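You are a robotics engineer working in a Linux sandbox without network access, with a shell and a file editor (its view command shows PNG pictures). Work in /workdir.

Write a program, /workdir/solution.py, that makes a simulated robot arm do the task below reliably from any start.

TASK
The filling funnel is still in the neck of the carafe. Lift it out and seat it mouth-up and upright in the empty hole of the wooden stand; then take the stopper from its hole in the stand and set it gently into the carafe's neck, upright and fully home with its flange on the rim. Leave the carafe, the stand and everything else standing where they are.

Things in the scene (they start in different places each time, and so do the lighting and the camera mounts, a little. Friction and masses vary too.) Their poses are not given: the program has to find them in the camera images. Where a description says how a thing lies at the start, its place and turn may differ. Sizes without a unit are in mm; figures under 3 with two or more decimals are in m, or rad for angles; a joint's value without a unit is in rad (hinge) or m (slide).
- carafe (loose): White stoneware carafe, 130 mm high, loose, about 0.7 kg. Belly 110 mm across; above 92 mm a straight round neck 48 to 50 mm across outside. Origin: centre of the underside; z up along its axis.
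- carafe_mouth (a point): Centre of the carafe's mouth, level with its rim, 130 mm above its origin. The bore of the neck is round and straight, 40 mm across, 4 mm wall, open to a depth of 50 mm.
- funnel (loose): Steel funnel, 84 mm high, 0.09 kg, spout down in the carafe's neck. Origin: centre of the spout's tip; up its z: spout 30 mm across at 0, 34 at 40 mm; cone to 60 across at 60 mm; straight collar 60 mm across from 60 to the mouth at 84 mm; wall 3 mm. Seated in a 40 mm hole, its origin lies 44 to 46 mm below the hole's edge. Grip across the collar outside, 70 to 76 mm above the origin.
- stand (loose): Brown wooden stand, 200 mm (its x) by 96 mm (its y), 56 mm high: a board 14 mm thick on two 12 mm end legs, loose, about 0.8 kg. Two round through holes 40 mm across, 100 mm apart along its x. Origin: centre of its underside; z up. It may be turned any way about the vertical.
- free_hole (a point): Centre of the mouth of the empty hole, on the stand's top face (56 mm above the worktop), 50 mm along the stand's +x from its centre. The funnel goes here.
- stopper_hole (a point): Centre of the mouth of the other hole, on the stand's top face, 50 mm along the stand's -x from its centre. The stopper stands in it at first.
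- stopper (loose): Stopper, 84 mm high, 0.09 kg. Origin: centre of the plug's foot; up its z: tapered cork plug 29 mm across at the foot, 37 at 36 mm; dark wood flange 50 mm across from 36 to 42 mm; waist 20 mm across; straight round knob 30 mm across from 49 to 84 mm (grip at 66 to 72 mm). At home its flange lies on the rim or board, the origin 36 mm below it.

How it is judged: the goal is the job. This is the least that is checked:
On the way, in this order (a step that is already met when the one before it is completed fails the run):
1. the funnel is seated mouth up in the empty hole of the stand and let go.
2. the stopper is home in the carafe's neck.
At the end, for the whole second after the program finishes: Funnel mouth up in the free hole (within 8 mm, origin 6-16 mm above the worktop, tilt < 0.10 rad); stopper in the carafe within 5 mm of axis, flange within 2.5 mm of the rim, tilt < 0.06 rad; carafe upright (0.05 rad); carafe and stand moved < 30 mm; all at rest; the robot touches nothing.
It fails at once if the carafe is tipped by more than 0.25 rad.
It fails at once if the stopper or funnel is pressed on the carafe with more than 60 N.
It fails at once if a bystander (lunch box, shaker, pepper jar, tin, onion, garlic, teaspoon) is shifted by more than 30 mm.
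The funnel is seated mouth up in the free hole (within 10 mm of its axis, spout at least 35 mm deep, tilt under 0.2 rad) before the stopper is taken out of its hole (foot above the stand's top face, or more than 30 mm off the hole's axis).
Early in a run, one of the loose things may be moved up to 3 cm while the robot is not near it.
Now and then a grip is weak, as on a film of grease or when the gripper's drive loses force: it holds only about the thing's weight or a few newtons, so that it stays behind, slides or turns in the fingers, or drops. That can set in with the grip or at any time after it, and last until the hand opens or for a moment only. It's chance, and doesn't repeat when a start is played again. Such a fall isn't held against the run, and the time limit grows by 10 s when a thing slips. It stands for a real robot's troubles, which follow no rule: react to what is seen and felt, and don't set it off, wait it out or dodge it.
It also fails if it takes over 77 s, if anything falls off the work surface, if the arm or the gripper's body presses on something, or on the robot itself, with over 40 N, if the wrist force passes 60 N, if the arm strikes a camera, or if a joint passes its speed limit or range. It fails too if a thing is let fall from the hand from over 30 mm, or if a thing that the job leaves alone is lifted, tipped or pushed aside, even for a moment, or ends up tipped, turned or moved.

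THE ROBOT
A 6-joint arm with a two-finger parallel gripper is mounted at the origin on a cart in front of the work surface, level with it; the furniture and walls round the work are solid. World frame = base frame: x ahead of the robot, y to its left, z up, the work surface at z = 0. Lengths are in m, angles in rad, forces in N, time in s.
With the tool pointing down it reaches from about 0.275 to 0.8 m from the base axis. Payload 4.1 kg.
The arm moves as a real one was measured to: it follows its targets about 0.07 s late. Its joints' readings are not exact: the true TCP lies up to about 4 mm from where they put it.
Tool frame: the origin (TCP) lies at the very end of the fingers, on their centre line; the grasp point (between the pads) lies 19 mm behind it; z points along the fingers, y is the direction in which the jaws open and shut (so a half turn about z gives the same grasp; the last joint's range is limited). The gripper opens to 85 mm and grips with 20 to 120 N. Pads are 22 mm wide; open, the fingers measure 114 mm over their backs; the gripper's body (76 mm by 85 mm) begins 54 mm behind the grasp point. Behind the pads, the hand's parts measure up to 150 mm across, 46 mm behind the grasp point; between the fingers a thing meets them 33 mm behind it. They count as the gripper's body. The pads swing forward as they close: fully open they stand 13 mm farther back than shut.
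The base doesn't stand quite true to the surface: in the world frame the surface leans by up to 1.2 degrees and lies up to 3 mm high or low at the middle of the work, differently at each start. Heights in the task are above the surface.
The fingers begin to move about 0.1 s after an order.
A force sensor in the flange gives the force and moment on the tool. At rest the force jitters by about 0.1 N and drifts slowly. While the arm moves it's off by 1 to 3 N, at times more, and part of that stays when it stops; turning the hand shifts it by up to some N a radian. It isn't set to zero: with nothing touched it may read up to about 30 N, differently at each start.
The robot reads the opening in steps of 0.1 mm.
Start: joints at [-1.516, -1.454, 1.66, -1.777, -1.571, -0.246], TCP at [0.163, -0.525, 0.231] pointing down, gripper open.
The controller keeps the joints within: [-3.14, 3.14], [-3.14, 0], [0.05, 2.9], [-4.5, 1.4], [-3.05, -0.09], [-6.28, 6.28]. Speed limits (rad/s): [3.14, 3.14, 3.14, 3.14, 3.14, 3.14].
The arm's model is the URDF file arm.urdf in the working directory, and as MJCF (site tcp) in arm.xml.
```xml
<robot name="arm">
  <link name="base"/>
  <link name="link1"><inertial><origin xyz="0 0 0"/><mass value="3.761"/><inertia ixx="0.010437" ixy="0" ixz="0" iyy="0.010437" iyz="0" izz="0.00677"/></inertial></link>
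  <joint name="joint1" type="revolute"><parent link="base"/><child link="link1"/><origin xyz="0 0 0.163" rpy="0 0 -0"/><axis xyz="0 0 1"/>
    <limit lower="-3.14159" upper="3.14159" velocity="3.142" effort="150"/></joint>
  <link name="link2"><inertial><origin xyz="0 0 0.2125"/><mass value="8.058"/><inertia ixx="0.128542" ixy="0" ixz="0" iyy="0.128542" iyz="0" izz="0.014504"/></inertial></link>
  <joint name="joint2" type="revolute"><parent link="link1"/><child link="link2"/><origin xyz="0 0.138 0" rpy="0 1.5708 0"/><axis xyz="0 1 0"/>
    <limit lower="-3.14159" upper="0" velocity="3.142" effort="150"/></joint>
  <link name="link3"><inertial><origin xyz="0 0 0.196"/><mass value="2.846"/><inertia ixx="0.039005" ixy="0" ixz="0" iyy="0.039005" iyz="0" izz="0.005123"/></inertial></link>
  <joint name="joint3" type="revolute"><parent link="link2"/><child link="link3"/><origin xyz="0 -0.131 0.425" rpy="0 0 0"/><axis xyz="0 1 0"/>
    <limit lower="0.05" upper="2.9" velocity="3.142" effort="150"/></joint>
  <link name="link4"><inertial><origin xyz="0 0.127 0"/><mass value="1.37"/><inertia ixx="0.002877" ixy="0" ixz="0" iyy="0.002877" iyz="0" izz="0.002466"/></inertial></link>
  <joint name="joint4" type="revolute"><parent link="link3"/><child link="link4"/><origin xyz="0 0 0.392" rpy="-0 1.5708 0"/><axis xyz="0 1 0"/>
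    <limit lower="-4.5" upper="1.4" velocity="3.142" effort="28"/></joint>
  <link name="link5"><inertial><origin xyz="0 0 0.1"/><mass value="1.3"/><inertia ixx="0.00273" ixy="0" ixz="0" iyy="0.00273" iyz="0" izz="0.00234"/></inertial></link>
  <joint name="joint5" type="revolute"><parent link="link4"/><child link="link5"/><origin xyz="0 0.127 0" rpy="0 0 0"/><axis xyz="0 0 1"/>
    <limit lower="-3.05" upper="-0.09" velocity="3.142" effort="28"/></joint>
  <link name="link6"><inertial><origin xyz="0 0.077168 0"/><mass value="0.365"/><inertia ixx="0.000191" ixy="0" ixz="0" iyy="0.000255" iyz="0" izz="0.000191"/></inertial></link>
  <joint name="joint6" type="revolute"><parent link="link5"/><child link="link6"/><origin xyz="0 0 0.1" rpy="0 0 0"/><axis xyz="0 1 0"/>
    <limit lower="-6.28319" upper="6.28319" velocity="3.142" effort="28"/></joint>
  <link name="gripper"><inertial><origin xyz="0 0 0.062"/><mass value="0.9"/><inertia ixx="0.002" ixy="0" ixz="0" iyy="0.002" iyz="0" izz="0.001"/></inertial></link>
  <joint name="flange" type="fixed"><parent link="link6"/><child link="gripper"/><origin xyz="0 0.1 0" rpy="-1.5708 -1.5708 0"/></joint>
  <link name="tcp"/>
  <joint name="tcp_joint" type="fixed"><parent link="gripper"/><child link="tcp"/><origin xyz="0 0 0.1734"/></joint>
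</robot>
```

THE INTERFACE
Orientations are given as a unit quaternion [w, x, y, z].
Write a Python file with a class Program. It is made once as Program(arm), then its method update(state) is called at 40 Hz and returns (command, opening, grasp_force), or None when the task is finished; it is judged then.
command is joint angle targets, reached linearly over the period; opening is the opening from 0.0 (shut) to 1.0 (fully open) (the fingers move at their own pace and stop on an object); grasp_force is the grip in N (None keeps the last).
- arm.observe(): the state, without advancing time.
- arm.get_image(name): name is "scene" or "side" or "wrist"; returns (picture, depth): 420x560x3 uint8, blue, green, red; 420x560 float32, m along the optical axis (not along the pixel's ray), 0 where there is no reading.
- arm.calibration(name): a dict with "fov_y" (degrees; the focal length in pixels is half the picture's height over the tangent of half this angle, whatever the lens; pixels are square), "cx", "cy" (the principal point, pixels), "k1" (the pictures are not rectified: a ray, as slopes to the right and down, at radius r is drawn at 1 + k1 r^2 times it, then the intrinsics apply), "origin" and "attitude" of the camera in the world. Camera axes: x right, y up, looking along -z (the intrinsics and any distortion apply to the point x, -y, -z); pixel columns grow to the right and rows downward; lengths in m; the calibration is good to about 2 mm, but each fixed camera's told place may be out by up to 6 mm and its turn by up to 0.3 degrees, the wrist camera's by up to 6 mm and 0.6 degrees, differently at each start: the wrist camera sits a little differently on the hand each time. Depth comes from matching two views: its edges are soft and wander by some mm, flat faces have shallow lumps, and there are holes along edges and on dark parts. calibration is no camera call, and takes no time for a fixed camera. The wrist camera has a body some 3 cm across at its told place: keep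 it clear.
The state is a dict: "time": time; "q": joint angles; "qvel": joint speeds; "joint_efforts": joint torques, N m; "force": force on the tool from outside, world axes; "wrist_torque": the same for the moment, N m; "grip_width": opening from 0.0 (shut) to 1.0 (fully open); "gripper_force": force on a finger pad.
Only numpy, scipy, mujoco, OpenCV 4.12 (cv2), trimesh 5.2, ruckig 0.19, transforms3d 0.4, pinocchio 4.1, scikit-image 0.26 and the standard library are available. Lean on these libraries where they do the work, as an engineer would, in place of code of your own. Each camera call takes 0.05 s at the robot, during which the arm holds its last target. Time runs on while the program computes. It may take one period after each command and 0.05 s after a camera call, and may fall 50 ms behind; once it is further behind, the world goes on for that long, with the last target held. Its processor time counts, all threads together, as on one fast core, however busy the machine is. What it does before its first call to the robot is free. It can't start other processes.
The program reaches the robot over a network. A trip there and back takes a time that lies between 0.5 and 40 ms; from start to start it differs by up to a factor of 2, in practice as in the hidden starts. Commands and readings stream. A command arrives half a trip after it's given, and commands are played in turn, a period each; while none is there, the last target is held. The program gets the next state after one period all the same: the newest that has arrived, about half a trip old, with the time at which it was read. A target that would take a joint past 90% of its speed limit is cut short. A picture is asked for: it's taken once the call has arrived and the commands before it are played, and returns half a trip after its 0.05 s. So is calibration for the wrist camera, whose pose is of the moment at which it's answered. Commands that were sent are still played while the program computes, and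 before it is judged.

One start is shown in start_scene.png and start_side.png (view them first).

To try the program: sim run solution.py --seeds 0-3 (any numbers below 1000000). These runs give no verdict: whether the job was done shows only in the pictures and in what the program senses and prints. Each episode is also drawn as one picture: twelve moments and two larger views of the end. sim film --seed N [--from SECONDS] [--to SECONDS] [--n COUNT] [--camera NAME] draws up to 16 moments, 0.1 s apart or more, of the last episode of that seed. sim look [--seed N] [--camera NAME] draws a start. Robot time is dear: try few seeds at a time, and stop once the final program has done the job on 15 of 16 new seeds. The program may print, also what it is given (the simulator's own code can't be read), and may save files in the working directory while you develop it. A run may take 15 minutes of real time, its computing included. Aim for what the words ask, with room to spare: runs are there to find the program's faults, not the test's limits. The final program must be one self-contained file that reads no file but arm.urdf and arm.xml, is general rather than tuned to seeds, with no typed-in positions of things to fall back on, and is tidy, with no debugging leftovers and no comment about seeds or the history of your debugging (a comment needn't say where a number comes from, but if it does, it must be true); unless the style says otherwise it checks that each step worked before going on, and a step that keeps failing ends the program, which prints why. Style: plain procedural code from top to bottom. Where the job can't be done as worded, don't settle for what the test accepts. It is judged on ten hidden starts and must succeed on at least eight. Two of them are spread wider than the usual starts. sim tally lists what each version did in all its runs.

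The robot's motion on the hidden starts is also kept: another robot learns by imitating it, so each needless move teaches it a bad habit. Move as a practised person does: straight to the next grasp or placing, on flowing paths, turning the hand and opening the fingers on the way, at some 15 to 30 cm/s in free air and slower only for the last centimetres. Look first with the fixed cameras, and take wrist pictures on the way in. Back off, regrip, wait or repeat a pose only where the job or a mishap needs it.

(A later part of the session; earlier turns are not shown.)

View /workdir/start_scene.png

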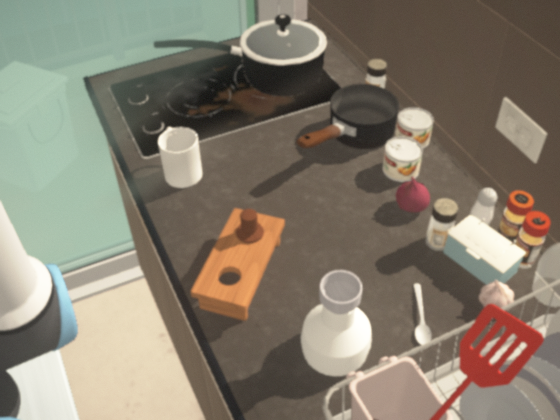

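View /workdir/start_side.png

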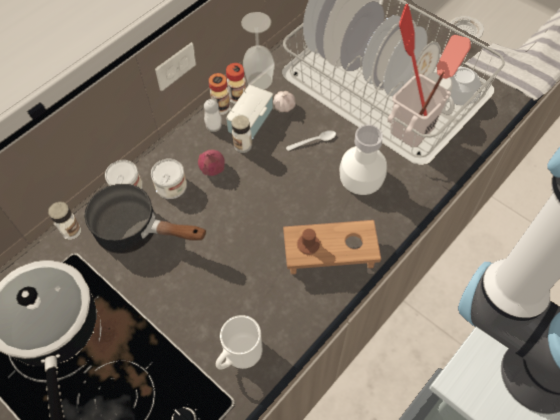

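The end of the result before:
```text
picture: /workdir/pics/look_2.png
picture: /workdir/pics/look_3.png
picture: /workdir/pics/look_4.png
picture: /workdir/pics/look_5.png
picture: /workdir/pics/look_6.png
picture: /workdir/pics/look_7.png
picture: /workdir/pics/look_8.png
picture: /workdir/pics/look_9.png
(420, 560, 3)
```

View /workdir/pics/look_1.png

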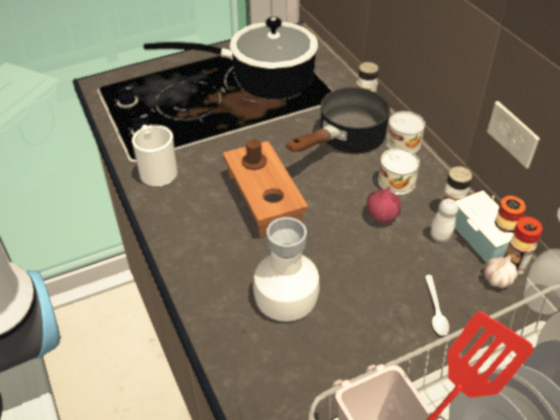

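```bash
cd /workdir; python -c "
import cv2,numpy as np
im=[cv2.imread(f'pics/look_{s}.png') for s in range(1,10)]
cv2.imwrite('pics/tile.png',np.vstack([np.hstack(im[i:i+3]) for i in (0,3,6)]))"
```

View /workdir/pics/tile.png

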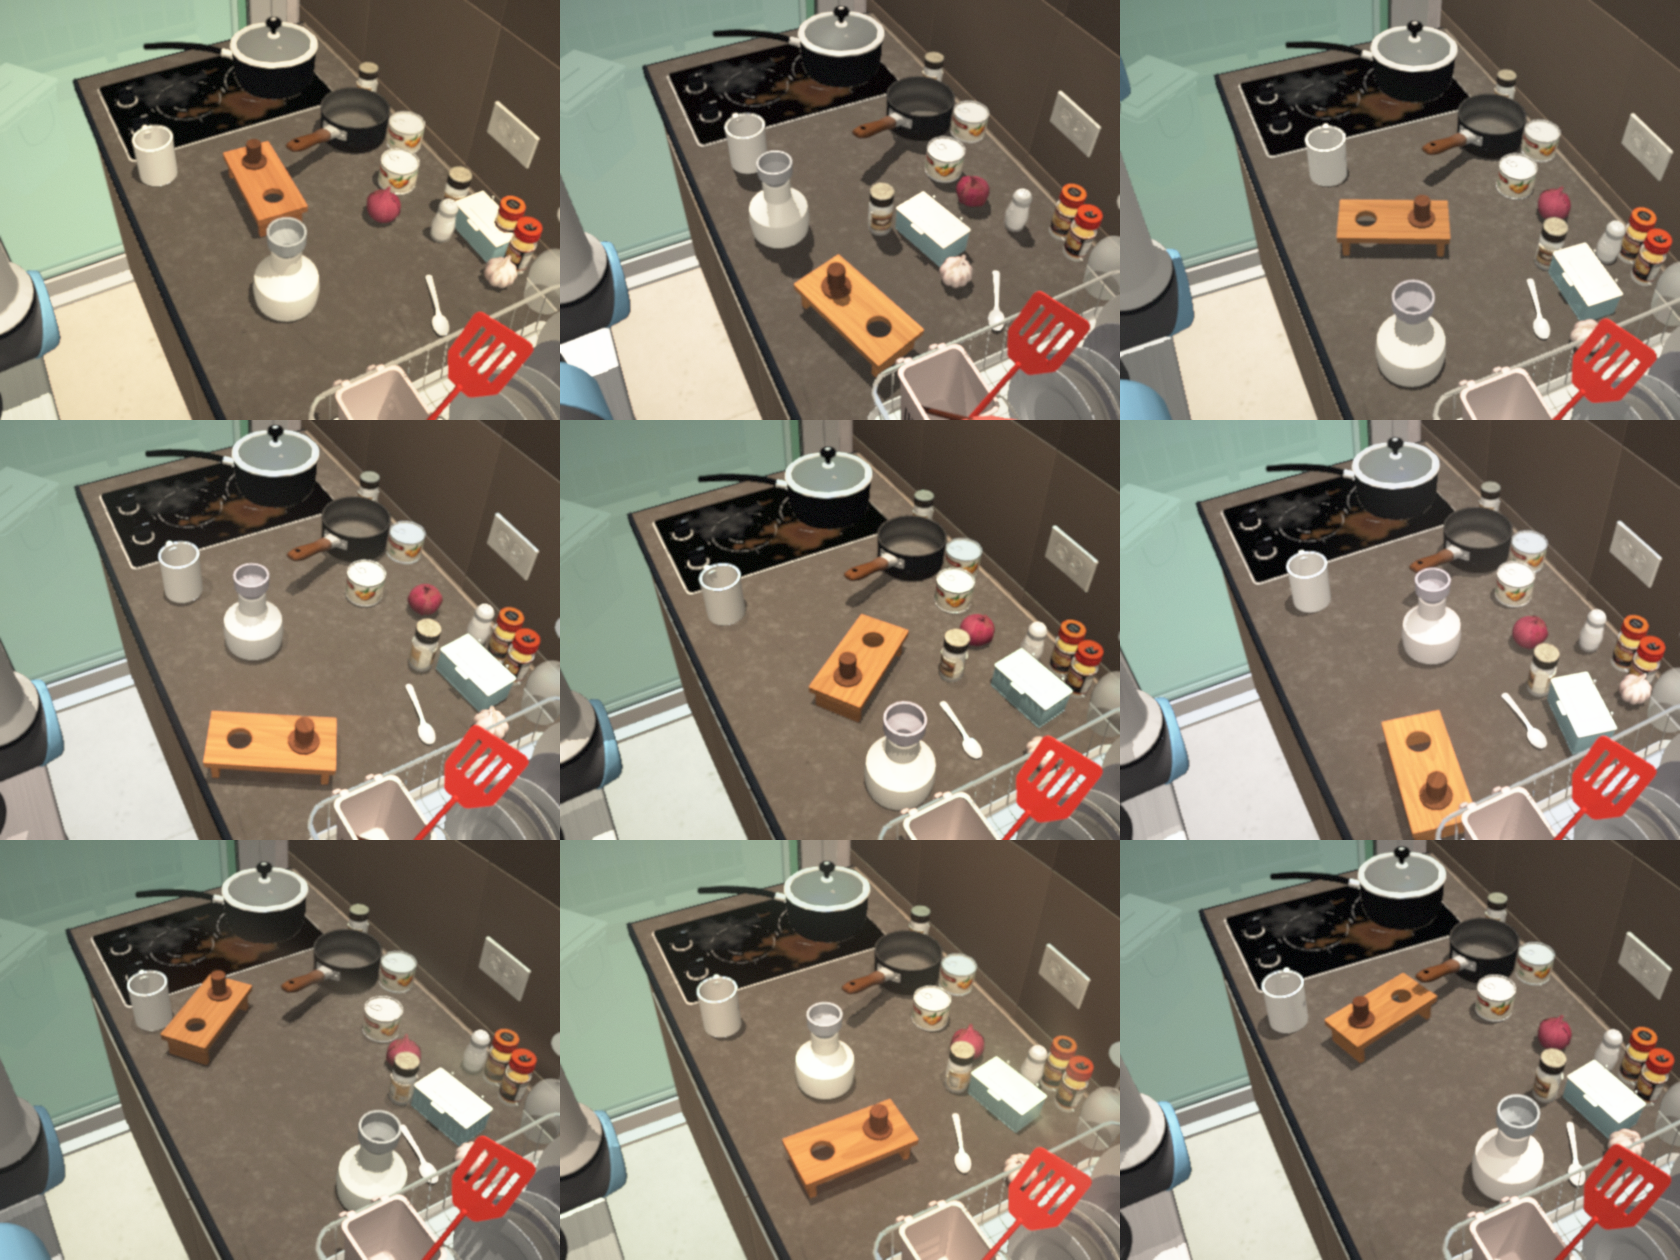

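```bash
cd /workdir; mkdir -p data; cat > probe0.py <<'E'
import numpy as np, pickle, time, os
class Program:
    def __init__(s, arm):
        s.arm=arm
    def update(s, st):
        a=s.arm; d={'st':st}
        for n in ('scene','side','wrist'):
            t=a.observe()['time']
            d[n]=a.get_image(n)+(a.calibration(n),)
            print(n,t,a.observe()['time'],d[n][2])
        print(st)
        k=len([f for f in os.listdir('/workdir/data') if f.startswith('p0_')])
        pickle.dump(d,open(f'/workdir/data/p0_{time.time_ns()}.pkl','wb'))
        return None
E
time sim run probe0.py --seeds 2-2; ls data pics
```

```text
seed 2: ran (1.46 s)
  peaks (forces smoothed over 0.04 s; joint_speed as a share of its limit): {'wrist_N': 0.02, 'joint_speed': 0.0}
  printed:
    scene 0.0 0.05 {'fov_y': 36.26403018988518, 'cx': 280.87449225408733, 'cy': 208.33190003158353, 'k1': -0.15234858858375253, 'origin': array([ 0.24791105, -0.63287836,  0.87143188]), 'attitude': array([ 0.90208133,  0.37428124, -0.08263714, -0.19832785])}
    side 0.05 0.1083 {'fov_y': 37.724383169853354, 'cx': 281.8345622031494, 'cy': 211.0883282895059, 'k1': 0.019122458002860953, 'origin': array([0.14173828, 0.57232131, 1.25561572]), 'attitude': array([-0.33845957, -0.10339495,  0.235763  ,  0.90508033])}
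    wrist 0.1083 0.1583 {'fov_y': 60.004337863455646, 'cx': 283.4751541303482, 'cy': 211.31744654597443, 'k1': -0.050877803520103376, 'origin': array([ 0.17222303, -0.60236995,  0.37467814]), 'attitude': array([-0.14841688,  0.02261289, -0.14828468,  0.97748286])}
    {'time': 0.0, 'q': array([-1.51608 , -1.453488,  1.660008, -1.777296, -1.570812, -0.246084]), 'qvel': array([-0.00038512, -0.00079892,  0.00187855,  0.00042797,  0.00166865,
           -0.00211663]), 'joint_efforts': array([-3.13978326e-01, -2.74558628e+01, -2.27315231e+01, -2.55617106e+00,
           -1.00073985e-02, -1.47196339e-02]), 'force': array([ -0.59730195,  -5.15533904, -21.16473299]), 'wrist_torque': array([ 0.105402  , -0.32122008,  0.07664334]), 'gripper_force': 0.0, 'grip_width': 1.0004918032786885}
1 run
data:
p0_1799221548786070829.pkl

pics:
look_1.png
look_2.png
look_3.png
look_4.png
look_5.png
look_6.png
look_7.png
look_8.png
look_9.png
tile.png

real	0m4.892s
user	0m0.025s
sys	0m0.000s
```

```bash
cd /workdir; sim run probe0.py --seeds 5-7 | grep -v -e qvel -e '^   *-'; sim run probe0.py --seeds 9-9 >/dev/null; cat > common.py <<'E'
import numpy as np, cv2, pickle, glob
from scipy.spatial.transform import Rotation as Rot
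def cloud(depth,c):
    h,w=depth.shape; f=h/2/np.tan(np.radians(c['fov_y'])/2)
    u,v=np.meshgrid(np.arange(w),np.arange(h))
    xd=(u-c['cx'])/f; yd=(v-c['cy'])/f
    x,y=xd.copy(),yd.copy()
    for _ in range(8):
        s=1+c['k1']*(x*x+y*y); x,y=xd/s,yd/s
    R=Rot.from_quat(c['attitude'],scalar_first=True).as_matrix()
    return np.stack([x*depth,-y*depth,-depth],-1)@R.T+c['origin']
E
python - <<'E'
from common import *
fs=sorted(glob.glob('data/p0_*'))
d=pickle.load(open(fs[0],'rb'))
rows=[]
for n in ('scene','side','wrist'):
    im,dep,c=d[n]; P=cloud(dep,c)
    z=cv2.applyColorMap(np.clip((P[...,2]+.02)/.25*255,0,255).astype('u1'),cv2.COLORMAP_TURBO); z[dep==0]=0
    rows.append(np.hstack([im,z]))
cv2.imwrite('pics/a.png',np.vstack(rows))
# top view
out=[]
for f in fs[:2]:
  d=pickle.load(open(f,'rb'))
  top=np.zeros((700,500,3),'u1');H=np.zeros((700,500,3),'u1')
  Ps=np.vstack([cloud(d[n][1],d[n][2])[d[n][1]>0] for n in ('scene','side','wrist')]);Cs=np.vstack([d[n][0][d[n][1]>0] for n in ('scene','side','wrist')])
  o=np.argsort(Ps[:,2]);Ps=Ps[o];Cs=Cs[o]
  i=((0.7-Ps[:,1])/.002).astype(int);j=(Ps[:,0]/.002).astype(int);k=(i>=0)&(i<700)&(j>=0)&(j<500)
  top[i[k],j[k]]=Cs[k];H[i[k],j[k]]=cv2.applyColorMap(np.clip((Ps[k,2]+.02)/.42*255,0,255).astype('u1')[:,None],cv2.COLORMAP_TURBO)[:,0]
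  out+= [top,H]
cv2.imwrite('pics/b.png',np.hstack(out))
E
```

View /workdir/pics/a.png

View /workdir/pics/b.png

```text
seed 5: ran (1.46 s)
  peaks (forces smoothed over 0.04 s; joint_speed as a share of its limit): {'wrist_N': 0.02, 'joint_speed': 0.0}
  printed:
    scene 0.0 0.05 {'fov_y': 36.26403018988518, 'cx': 280.87449225408733, 'cy': 208.33190003158353, 'k1': -0.15234858858375253, 'origin': array([ 0.26288712, -0.60768713,  0.86321701]), 'attitude': array([ 0.89331145,  0.3850636 , -0.08281613, -0.21647672])}
    side 0.05 0.1083 {'fov_y': 37.724383169853354, 'cx': 281.8345622031494, 'cy': 211.0883282895059, 'k1': 0.019122458002860953, 'origin': array([0.15248756, 0.56316561, 1.24935637]), 'attitude': array([-0.33096139, -0.09513206,  0.22717137,  0.91093777])}
    wrist 0.1083 0.1583 {'fov_y': 60.004337863455646, 'cx': 283.4751541303482, 'cy': 211.31744654597443, 'k1': -0.050877803520103376, 'origin': array([ 0.17222624, -0.60236954,  0.37468167]), 'attitude': array([-0.14841689,  0.0226129 , -0.14828466,  0.97748286])}
seed 6: ran (1.46 s)
  peaks (forces smoothed over 0.04 s; joint_speed as a share of its limit): {'wrist_N': 0.01, 'joint_speed': 0.0}
  printed:
    scene 0.0 0.05 {'fov_y': 36.26403018988518, 'cx': 280.87449225408733, 'cy': 208.33190003158353, 'k1': -0.15234858858375253, 'origin': array([ 0.28626479, -0.59567245,  0.90423354]), 'attitude': array([ 0.90299897,  0.36706078, -0.0706944 , -0.21180544])}
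    side 0.05 0.1 {'fov_y': 37.724383169853354, 'cx': 281.8345622031494, 'cy': 211.0883282895059, 'k1': 0.019122458002860953, 'origin': array([0.14433324, 0.58032147, 1.26736467]), 'attitude': array([-0.35800329, -0.08935495,  0.23432255,  0.89941218])}
    wrist 0.1 0.1583 {'fov_y': 60.004337863455646, 'cx': 283.4751541303482, 'cy': 211.31744654597443, 'k1': -0.050877803520103376, 'origin': array([ 0.17222428, -0.60236053,  0.3746869 ]), 'attitude': array([-0.14841694,  0.02261294, -0.14828469,  0.97748285])}
            0.000614  ]), 'joint_efforts': array([ 3.41831337e-01, -2.78374959e+01, -2.26769372e+01, -2.51367080e+00,
            3.92355691e-02,  9.17679314e-03]), 'force': array([-7.42943421, 19.70064987,  2.14714582]), 'wrist_torque': array([ 0.6088839 ,  0.2826012 , -0.55445009]), 'gripper_force': 0.0, 'grip_width': 1.0004918032786885}
seed 7: ran (1.46 s)
  peaks (forces smoothed over 0.04 s; joint_speed as a share of its limit): {'wrist_N': 0.01, 'joint_speed': 0.0}
  printed:
    scene 0.0 0.05 {'fov_y': 36.26403018988518, 'cx': 280.87449225408733, 'cy': 208.33190003158353, 'k1': -0.15234858858375253, 'origin': array([ 0.23362799, -0.62778768,  0.85815304]), 'attitude': array([ 0.89055695,  0.38723522, -0.08993638, -0.22106257])}
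    side 0.05 0.1083 {'fov_y': 37.724383169853354, 'cx': 281.8345622031494, 'cy': 211.0883282895059, 'k1': 0.019122458002860953, 'origin': array([0.11376686, 0.55079109, 1.23162997]), 'attitude': array([-0.36078089, -0.10128685,  0.24250517,  0.89485718])}
    wrist 0.1083 0.1583 {'fov_y': 60.004337863455646, 'cx': 283.4751541303482, 'cy': 211.31744654597443, 'k1': -0.050877803520103376, 'origin': array([ 0.17221754, -0.60235664,  0.37468322]), 'attitude': array([-0.14841687,  0.0226128 , -0.14828478,  0.97748285])}
3 run
```

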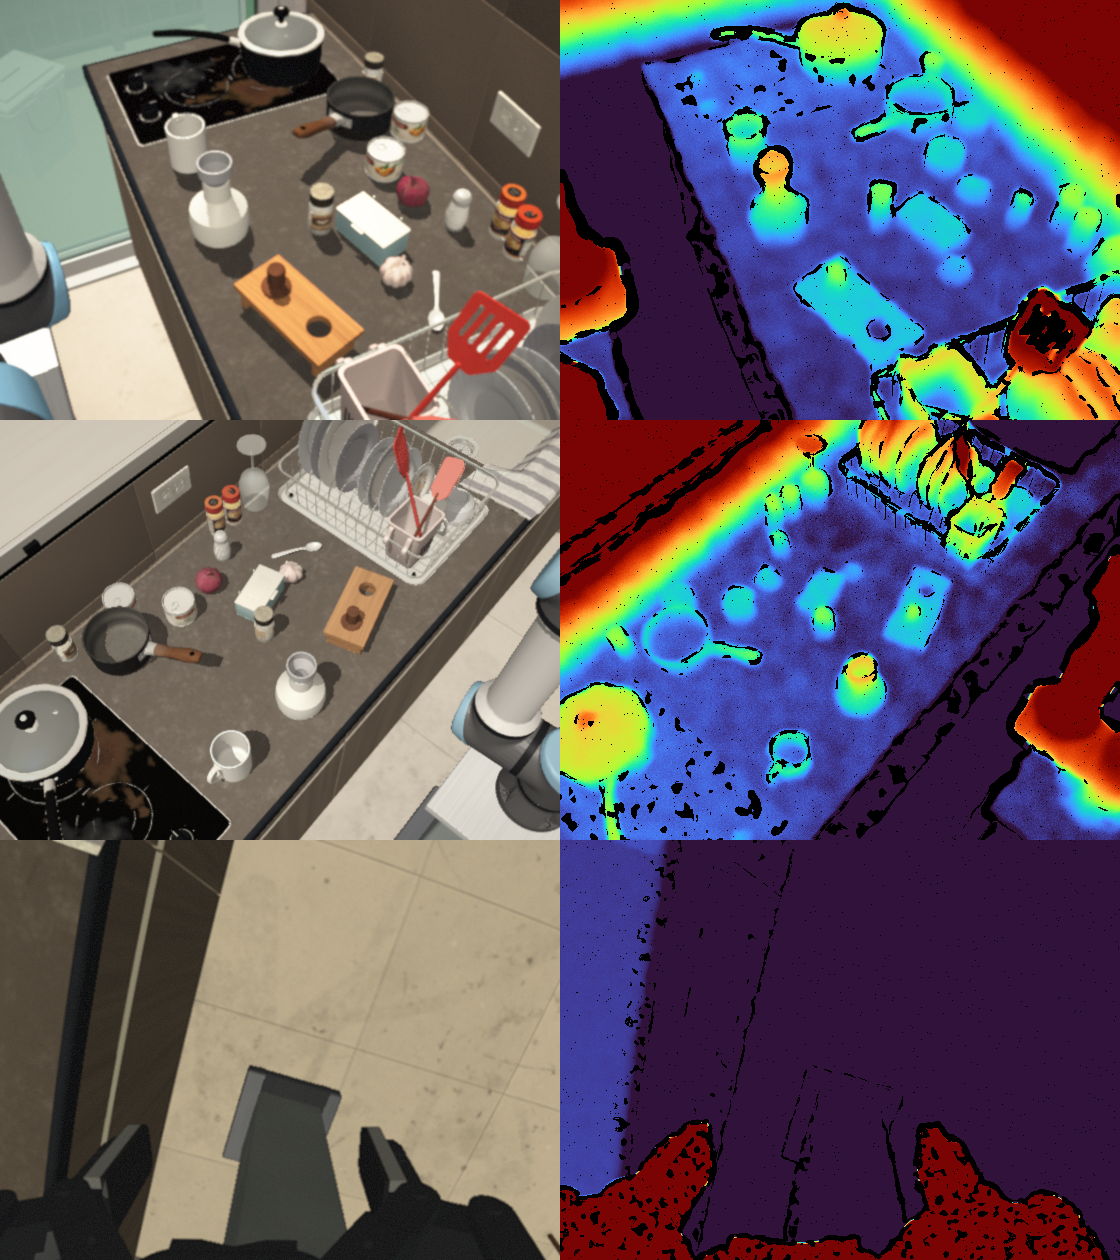

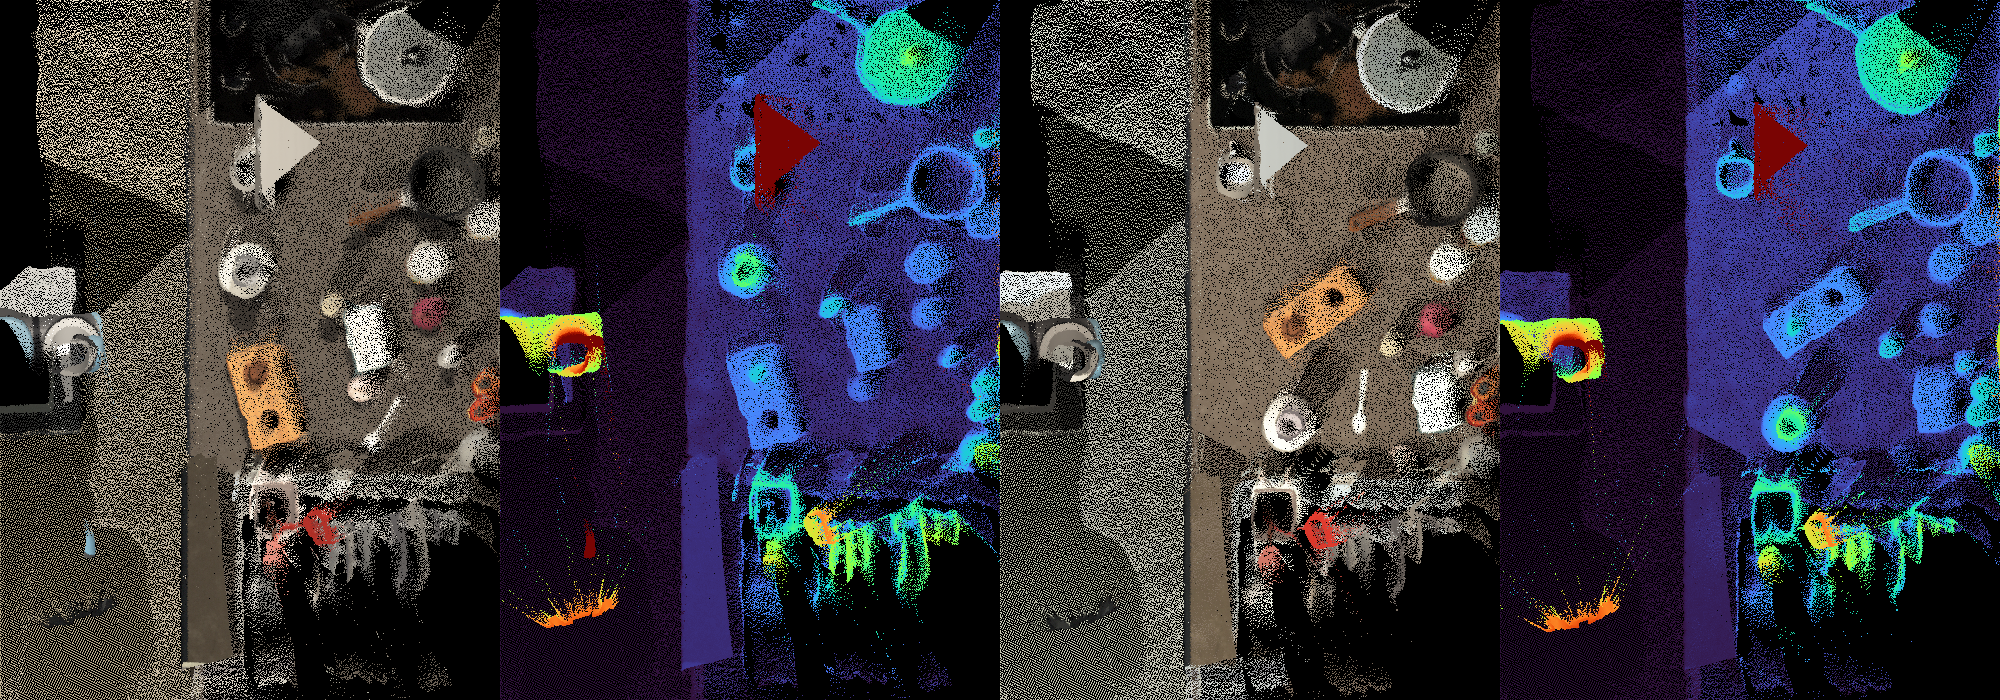

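```bash
cd /workdir; python - <<'E'
from common import *
import mujoco
np.set_printoptions(precision=4,suppress=True)
m=mujoco.MjModel.from_xml_path('arm.xml');dd=mujoco.MjData(m)
fs=sorted(glob.glob('data/p0_*'))
rows=[]
for f in fs:
    d=pickle.load(open(f,'rb'))
    dd.qpos[:]=d['st']['q'];mujoco.mj_kinematics(m,dd)
    p=dd.site_xpos[0];R=dd.site_xmat[0].reshape(3,3)
    im,dep,c=d['wrist']
    Rc=Rot.from_quat(c['attitude'],scalar_first=True).as_matrix()
    if f==fs[0]: print(p,R);print(R.T@(c['origin']-p));print(R.T@Rc)
    P=(cloud(dep,c)-p)@R
    k=(dep>0)&(P[...,2]<0.02)
    a=cv2.resize((255*(im[260:,40:480]/255)**.5).astype('u1'),None,fx=2,fy=2,interpolation=cv2.INTER_CUBIC)
    z=cv2.applyColorMap(np.clip((P[...,2]+.09)/.1*255,0,255).astype('u1'),cv2.COLORMAP_TURBO); z[dep==0]=0
    rows.append(np.hstack([a,cv2.resize(z[260:,40:480],None,fx=2,fy=2,interpolation=0)]))
    for n in ('scene','side'):
        P=cloud(d[n][1],d[n][2])[d[n][1]>0]
        k=(P[:,0]>.42)&(P[:,0]<.9)&(abs(P[:,1])<.3)&(abs(P[:,2])<.025);Q=P[k]
        for it in range(6):
            A=np.c_[Q[:,0]-.6,Q[:,1],np.ones(len(Q))];w=np.linalg.lstsq(A,Q[:,2],rcond=None)[0];r=Q[:,2]-A@w;Q=Q[abs(r)<2.5*r.std()]
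        print(n,w,r.std())
        if n=='side':
            k=(P[:,2]>.4)&(P[:,0]>.4)&(P[:,0]<.93)
            for lo,hi in((-.5,0),(0,.15),(.15,.28),(.28,.6)):
                Q=P[k&(P[:,1]>lo)&(P[:,1]<hi)]
                if len(Q)>20: print('  over',lo,hi,len(Q),np.percentile(Q[:,0],[1,50]),np.percentile(Q[:,2],[1,50,99]))
cv2.imwrite('pics/a.png',np.vstack(rows))
E
```

View /workdir/pics/a.png

```text
[ 0.163  -0.5253  0.2313] [[ 0.2963 -0.9551 -0.    ]
 [-0.9551 -0.2963  0.    ]
 [-0.      0.     -1.    ]]
[ 0.0764  0.014  -0.1434]
[[ 0.0006  0.955   0.2966]
 [ 1.     -0.0005 -0.0003]
 [-0.0002  0.2966 -0.955 ]]
scene [ 0.0077  0.0152 -0.0043] 0.0031251580136165023
side [ 0.0072  0.0132 -0.0057] 0.0049288813202707695
  over 0.15 0.28 49 [0.5247 0.5778] [0.6959 0.7745 0.8392]
  over 0.28 0.6 15272 [0.51   0.5429] [0.7486 0.8671 0.8702]
scene [-0.0004  0.015   0.002 ] 0.002684784475216495
side [ 0.0042  0.0156 -0.0044] 0.0043520791339690425
  over 0.15 0.28 99 [0.5507 0.6017] [0.4125 0.7437 0.8053]
  over 0.28 0.6 11722 [0.5087 0.5359] [0.7587 0.8709 0.8739]
scene [ 0.0113  0.0153 -0.0055] 0.0027148449510387995
side [0.0167 0.0124 0.0017] 0.004010707009701135
  over 0.15 0.28 108 [0.5508 0.5723] [0.4255 0.7732 0.8027]
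  over 0.28 0.6 9148 [0.5001 0.5262] [0.6615 0.8659 0.875 ]
scene [-0.0073  0.0015  0.0048] 0.0028821212171464207
side [-0.011  -0.0034  0.0065] 0.004701224772449549
  over 0 0.15 29 [0.7457 0.8368] [0.4075 0.4894 0.5926]
  over 0.15 0.28 121 [0.578  0.6233] [0.4349 0.7346 0.7923]
  over 0.28 0.6 11379 [0.5214 0.5501] [0.7484 0.8713 0.8746]
scene [-0.0101 -0.0038  0.0009] 0.003013712447217948
side [-0.0076 -0.0058 -0.0165] 0.0038849855722975684
  over 0.15 0.28 59 [0.5769 0.6402] [0.4223 0.6991 0.78  ]
  over 0.28 0.6 12246 [0.5238 0.5525] [0.7335 0.853  0.8561]
```

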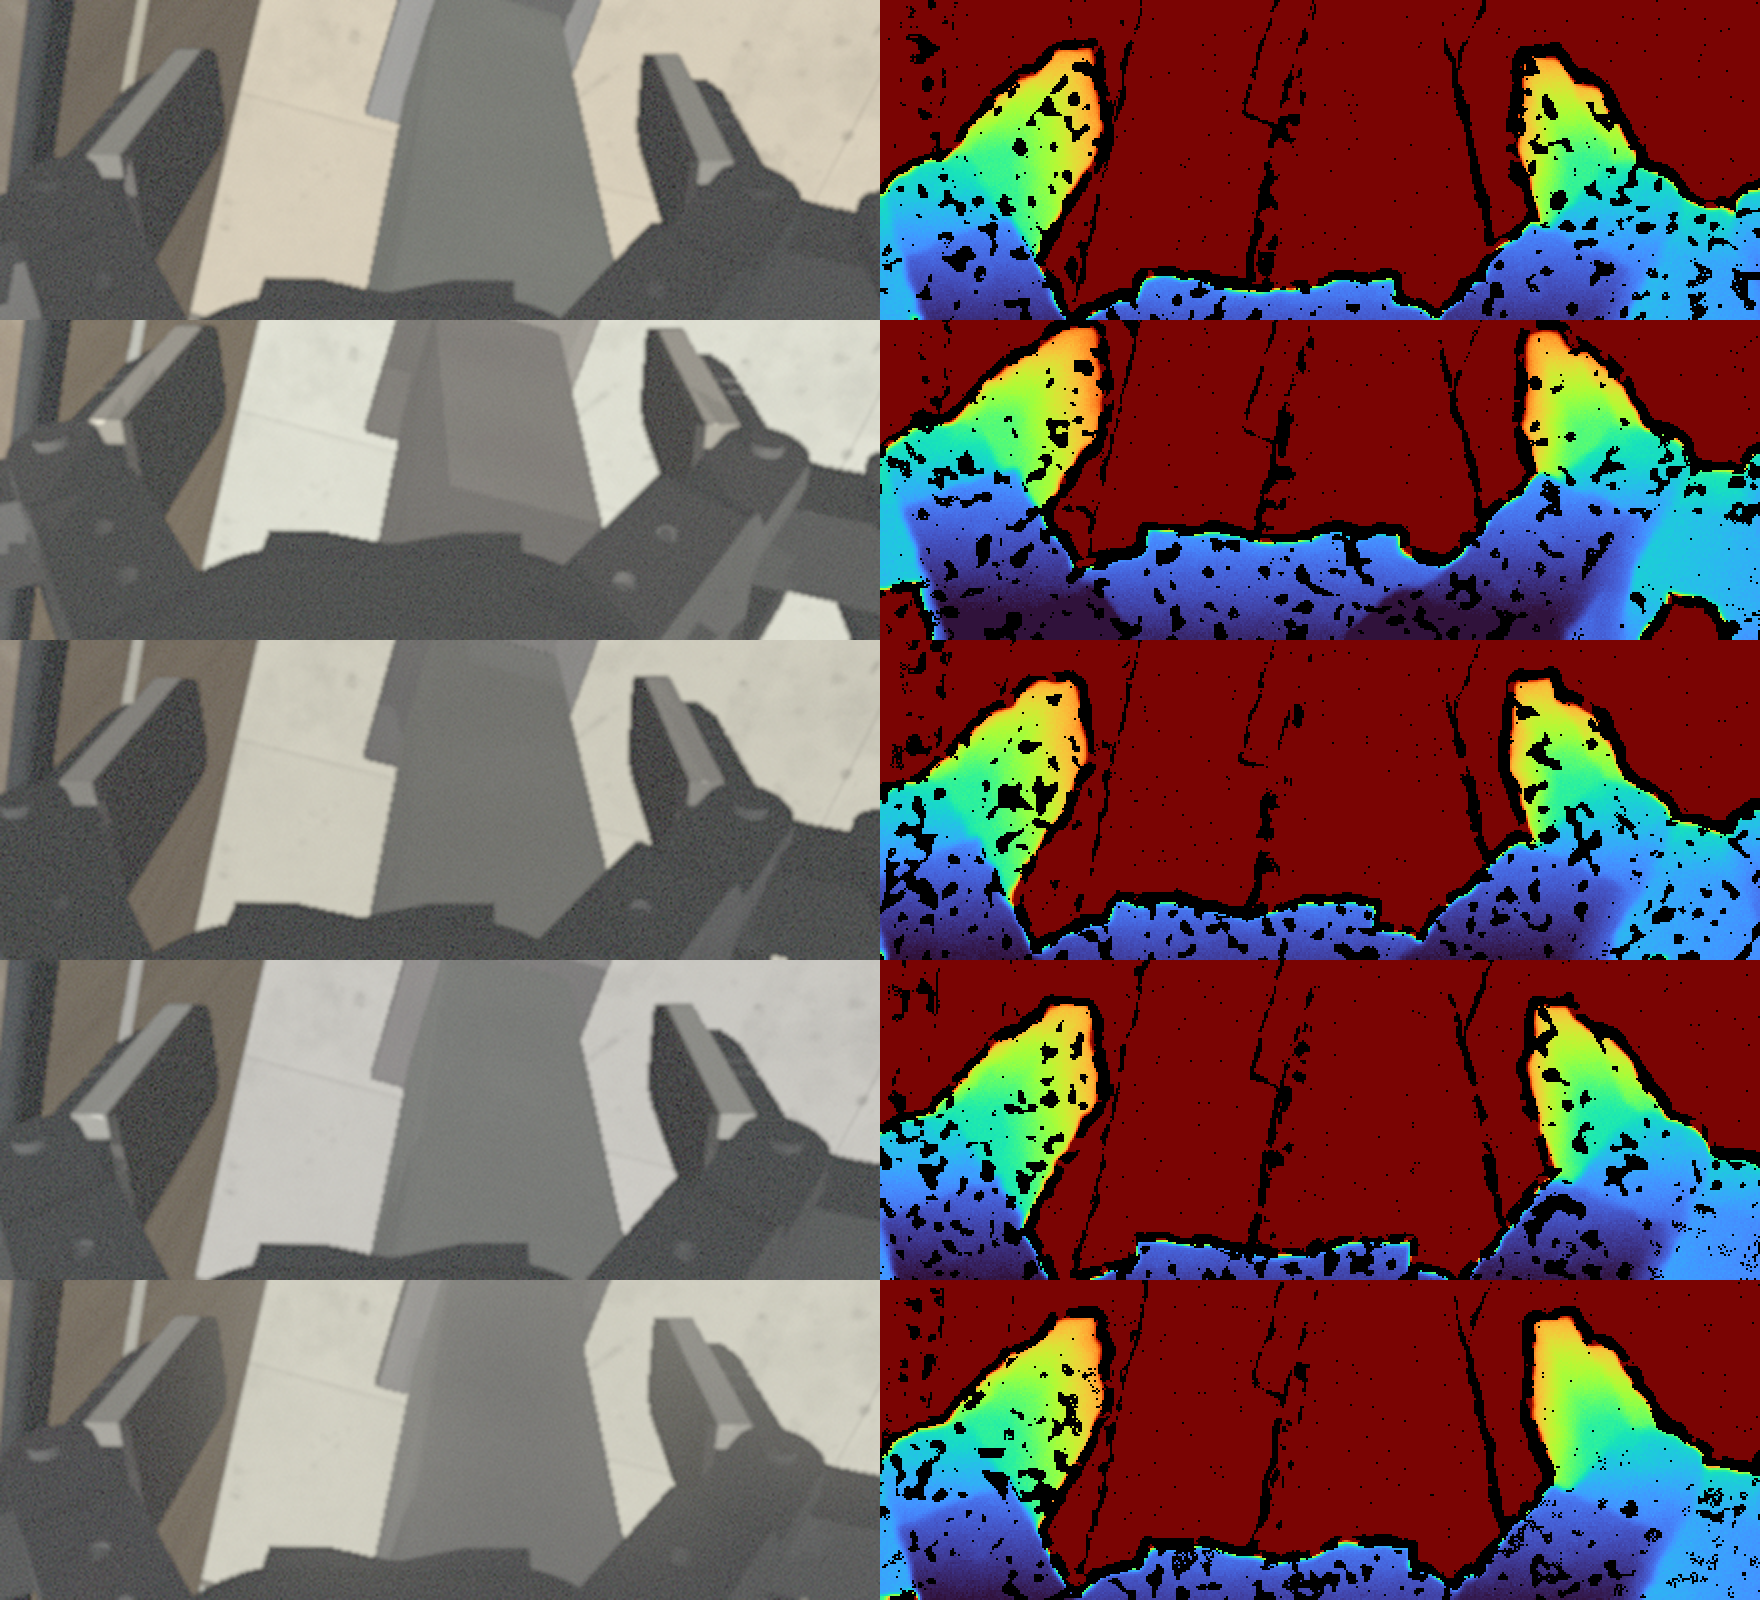

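```bash
cd /workdir; python -c "import matplotlib; print(matplotlib.__version__)"; python - <<'E'
from common import *
import mujoco
np.set_printoptions(precision=2,suppress=True)
m=mujoco.MjModel.from_xml_path('arm.xml');dd=mujoco.MjData(m)
fs=sorted(glob.glob('data/p0_*'))
S=5
ims=[np.full((500,900,3),255,'u1') for _ in range(3)]
cols=[(255,0,0),(0,160,0),(0,0,255),(0,160,200),(200,0,200)]
for f,col in zip(fs,cols):
    d=pickle.load(open(f,'rb'))
    dd.qpos[:]=d['st']['q'];mujoco.mj_kinematics(m,dd)
    p=dd.site_xpos[0];R=dd.site_xmat[0].reshape(3,3)
    im,dep,c=d['wrist']
    P=(cloud(dep,c)-p)@R*1000
    good=cv2.erode(((dep>0)&(P[...,2]<20)).astype('u1'),np.ones((3,3)))>0
    Q=P[good]
    for sg in (1,-1):
        T=Q[(Q[:,1]*sg>0)&(Q[:,2]>-42)]
        print(sg,len(T),'x',np.percentile(T[:,0],[1,50,90,99]),'y',np.percentile(T[:,1]*sg,[1,10,50,99]),'z',np.percentile(T[:,2],[90,99,100]))
    if f in fs[:2]:
      for k,(a,b,oa,ob) in enumerate([(1,2,90,95),(1,0,90,50),(0,2,90,95)]):
        u=((Q[:,a]+oa)*S).astype(int);v=((Q[:,b]+ob)*S).astype(int);ok=(u>=0)&(u<900)&(v>=0)&(v<500)
        ims[k][v[ok],u[ok]]=col
for i in ims:
    i[:,::50]=np.minimum(i[:,::50],200);i[::50]=np.minimum(i[::50],200)
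cv2.imwrite('pics/a.png',np.vstack(ims))
E
```

View /workdir/pics/a.png

```text
1 1039 x [-14.04   4.42   7.51   8.03] y [43.69 44.19 46.9  58.58] z [-24.23 -17.27  -9.16]
-1 1491 x [-16.13   2.78   7.88   8.6 ] y [39.62 40.02 40.81 53.85] z [-20.84 -13.07  -5.71]
1 1443 x [-5.19 11.8  15.11 15.68] y [44.98 45.39 46.66 60.  ] z [-19.58 -11.77  -5.43]
-1 1805 x [-7.48 11.53 15.44 15.91] y [39.63 40.03 40.8  54.48] z [-18.59 -12.16  -5.3 ]
1 1009 x [-9.93  8.57 11.56 12.1 ] y [41.52 42.   44.42 55.36] z [-24.27 -18.05 -13.85]
-1 1532 x [-14.4    6.05  10.92  11.47] y [42.37 42.77 43.55 57.93] z [-21.59 -14.75 -10.56]
1 1047 x [-13.68   7.47  11.44  11.95] y [45.23 45.66 47.53 59.8 ] z [-25.55 -18.1  -11.63]
-1 1431 x [-15.38   6.42  10.96  11.74] y [39.05 39.49 40.36 54.04] z [-23.72 -16.88 -11.57]
1 1523 x [-10.52   8.14  11.75  12.38] y [45.92 46.17 47.26 59.43] z [-23.88 -16.3  -11.02]
-1 1360 x [-10.23   8.01  11.4   11.85] y [38.21 38.59 39.46 53.89] z [-21.75 -15.59  -9.17]
Traceback (most recent call last):
  File "<string>", line 1, in <module>
    import matplotlib; print(matplotlib.__version__)
    ^^^^^^^^^^^^^^^^^
ModuleNotFoundError: No module named 'matplotlib'
```

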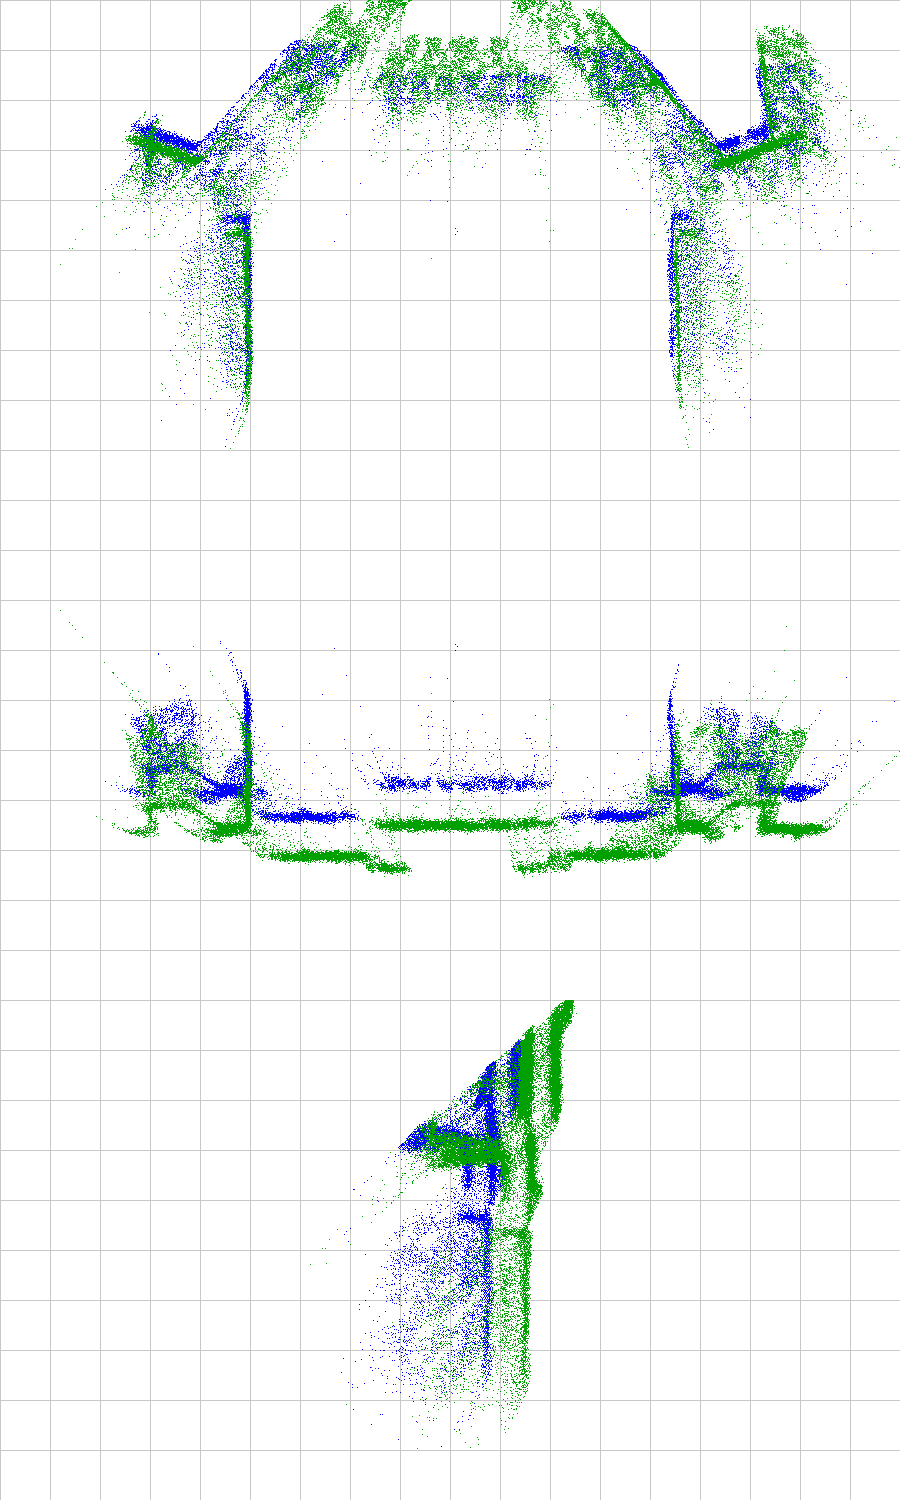

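```bash
cd /workdir; cat > core.py <<'E'
from collections import deque
from types import SimpleNamespace

import cv2
import mujoco
import numpy as np
from scipy.spatial import cKDTree
from scipy.spatial.transform import Rotation

cv2.setNumThreads(1)
DT = 0.025
Z = np.array([0.0, 0.0, 1.0])


def unit(v):
    return v / np.linalg.norm(v)


def turn(rotvec):
    return Rotation.from_rotvec(rotvec).as_matrix()


def swing(a, b):
    """The smallest rotation that takes direction a to direction b."""
    axis = np.cross(a, b)
    return turn(axis / (np.linalg.norm(axis) + 1e-12) * np.arctan2(np.linalg.norm(axis), a @ b))


def make_lens(calibration, rows=420, cols=560):
    """Intrinsics, and each pixel's ray (x right, y up, z = -1)."""
    f = rows / 2 / np.tan(np.radians(calibration["fov_y"]) / 2)
    cx, cy, k1 = calibration["cx"], calibration["cy"], calibration["k1"]
    x, y = np.meshgrid((np.arange(cols, dtype="f4") - cx) / f, (np.arange(rows, dtype="f4") - cy) / f)
    drawn, stretch = (x * x + y * y).astype("f4"), 1.0
    for _ in range(5):
        stretch = 1 + np.float32(k1) * drawn / stretch**2
    rays = np.stack([x / stretch, -y / stretch, -np.ones_like(x)], -1).astype("f4")
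    return SimpleNamespace(f=f, cx=cx, cy=cy, k1=k1, rays=rays)


def make_view(lens, image, depth, origin, rot):
    return SimpleNamespace(lens=lens, image=image, depth=depth, origin=origin, rot=rot)


def cloud(view, stride=2):
    """World points of a view, without the soft fringe along depth edges."""
    box = np.ones((3, 3), np.uint8)
    filled = np.where(view.depth > 0, view.depth, cv2.medianBlur(view.depth, 3))
    step = (cv2.dilate(filled, box) - cv2.erode(filled, box))[::stride, ::stride]
    depth = view.depth[::stride, ::stride]
    keep = (depth > 0) & (step < 10 * depth / view.lens.f)
    return (view.lens.rays[::stride, ::stride][keep] * depth[keep][:, None]) @ view.rot.T + view.origin


def project(view, points):
    """Pixel column, row and depth of world points."""
    local = (points - view.origin).astype("f4") @ view.rot.astype("f4")
    depth = np.maximum(-local[..., 2], 1e-3)
    x, y = local[..., 0] / depth, -local[..., 1] / depth
    lens = view.lens
    scale = np.float32(lens.f) * (1 + np.float32(lens.k1) * np.minimum(x * x + y * y, 1.0))
    return np.float32(lens.cx) + scale * x, np.float32(lens.cy) + scale * y, depth


def sample(picture, u, v, how=cv2.INTER_NEAREST):
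    return cv2.remap(picture, np.atleast_2d(u), np.atleast_2d(v), how).reshape(u.shape + picture.shape[2:])


def evidence(view, points, tolerance):
    """Per point: +1 if a surface is seen there, -1 if the view passes through, 0 if hidden."""
    u, v, depth = project(view, points)
    seen = sample(view.depth, u, v)
    gap = seen - depth
    return ((abs(gap) < tolerance) & (seen > 0)).astype("f4") - (gap >= tolerance)
E
cat > t1.py <<'E'
from core import *
import pickle,glob,time
np.set_printoptions(precision=4,suppress=True)
def fit_plane(points):
    near=points[(abs(points[:,2])<0.04)&(np.hypot(points[:,0],points[:,1])<0.85)&(points[:,0]>0.275)&(abs(points[:,1])<.35)][::3]
    A=np.c_[near[:,:2],np.ones(len(near))]
    plane=np.array([0,0,np.median(near[:,2])])
    for tol in (0.015,0.01,0.007,0.007):
        k=abs(near[:,2]-A@plane)<tol
        plane=np.linalg.lstsq(A[k],near[k,2],rcond=None)[0]
    return plane,near[k].mean(0)
ims=[]
for f in sorted(glob.glob('data/p0_*')):
    d=pickle.load(open(f,'rb')); t=time.process_time()
    vs=[];pl=[]
    for n in ('scene','side'):
        im,dep,c=d[n]
        v=make_view(make_lens(c),im,dep,c['origin'],Rotation.from_quat(c['attitude'],scalar_first=True).as_matrix())
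        plane,mid=fit_plane(cloud(v))
        s=v.origin[2]/(v.origin[2]-mid[2]); v.depth=v.depth*np.float32(s)
        plane[2]-=mid[2]; pl.append(plane); vs.append(v)
    plane=np.mean(pl,0); print(plane,mid,time.process_time()-t)
    x,y=np.meshgrid(np.arange(.3,.9,.003),np.arange(-.45,.45,.003))
    G=np.stack([x,y,plane[0]*x+plane[1]*y+plane[2]+.056],-1)
    e=[evidence(v,G,.012) for v in vs]
    P=np.vstack([cloud(v) for v in vs]);h=P[:,2]-P[:,:2]@plane[:2]-plane[2]
    H=np.zeros(x.shape);i=((P[:,1]+.45)/.003).astype(int);j=((P[:,0]-.3)/.003).astype(int);k=(i>=0)&(i<x.shape[0])&(j>=0)&(j<x.shape[1])
    np.maximum.at(H,(i[k],j[k]),h[k])
    ims.append(np.vstack([cv2.cvtColor(((e[0]+e[1]+2)*63).astype('u1'),8),cv2.applyColorMap(np.clip(H/.35*255,0,255).astype('u1'),cv2.COLORMAP_TURBO)]))
cv2.imwrite('pics/a.png',cv2.resize(np.hstack(ims),None,fx=1.8,fy=1.8,interpolation=0))
E
python t1.py; sim look --seed 2 --camera x
```

View /workdir/pics/a.png

```text
[ 0.0077  0.0151 -0.0051] [ 0.5841  0.064  -0.0054] 0.09461179200000003
[-0.0001  0.0161 -0.0008] [ 0.5741  0.0558 -0.004 ] 0.01784768300000006
[ 0.0106  0.016  -0.0067] [0.5721 0.0444 0.0016] 0.012315389000000065
[-0.0095  0.0019  0.0054] [0.5725 0.0649 0.006 ] 0.013771650000000024
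[-0.0115 -0.0038  0.0067] [ 0.5698  0.0318 -0.0168] 0.01190471999999998
refused: cameras: scene, side, wrist
```

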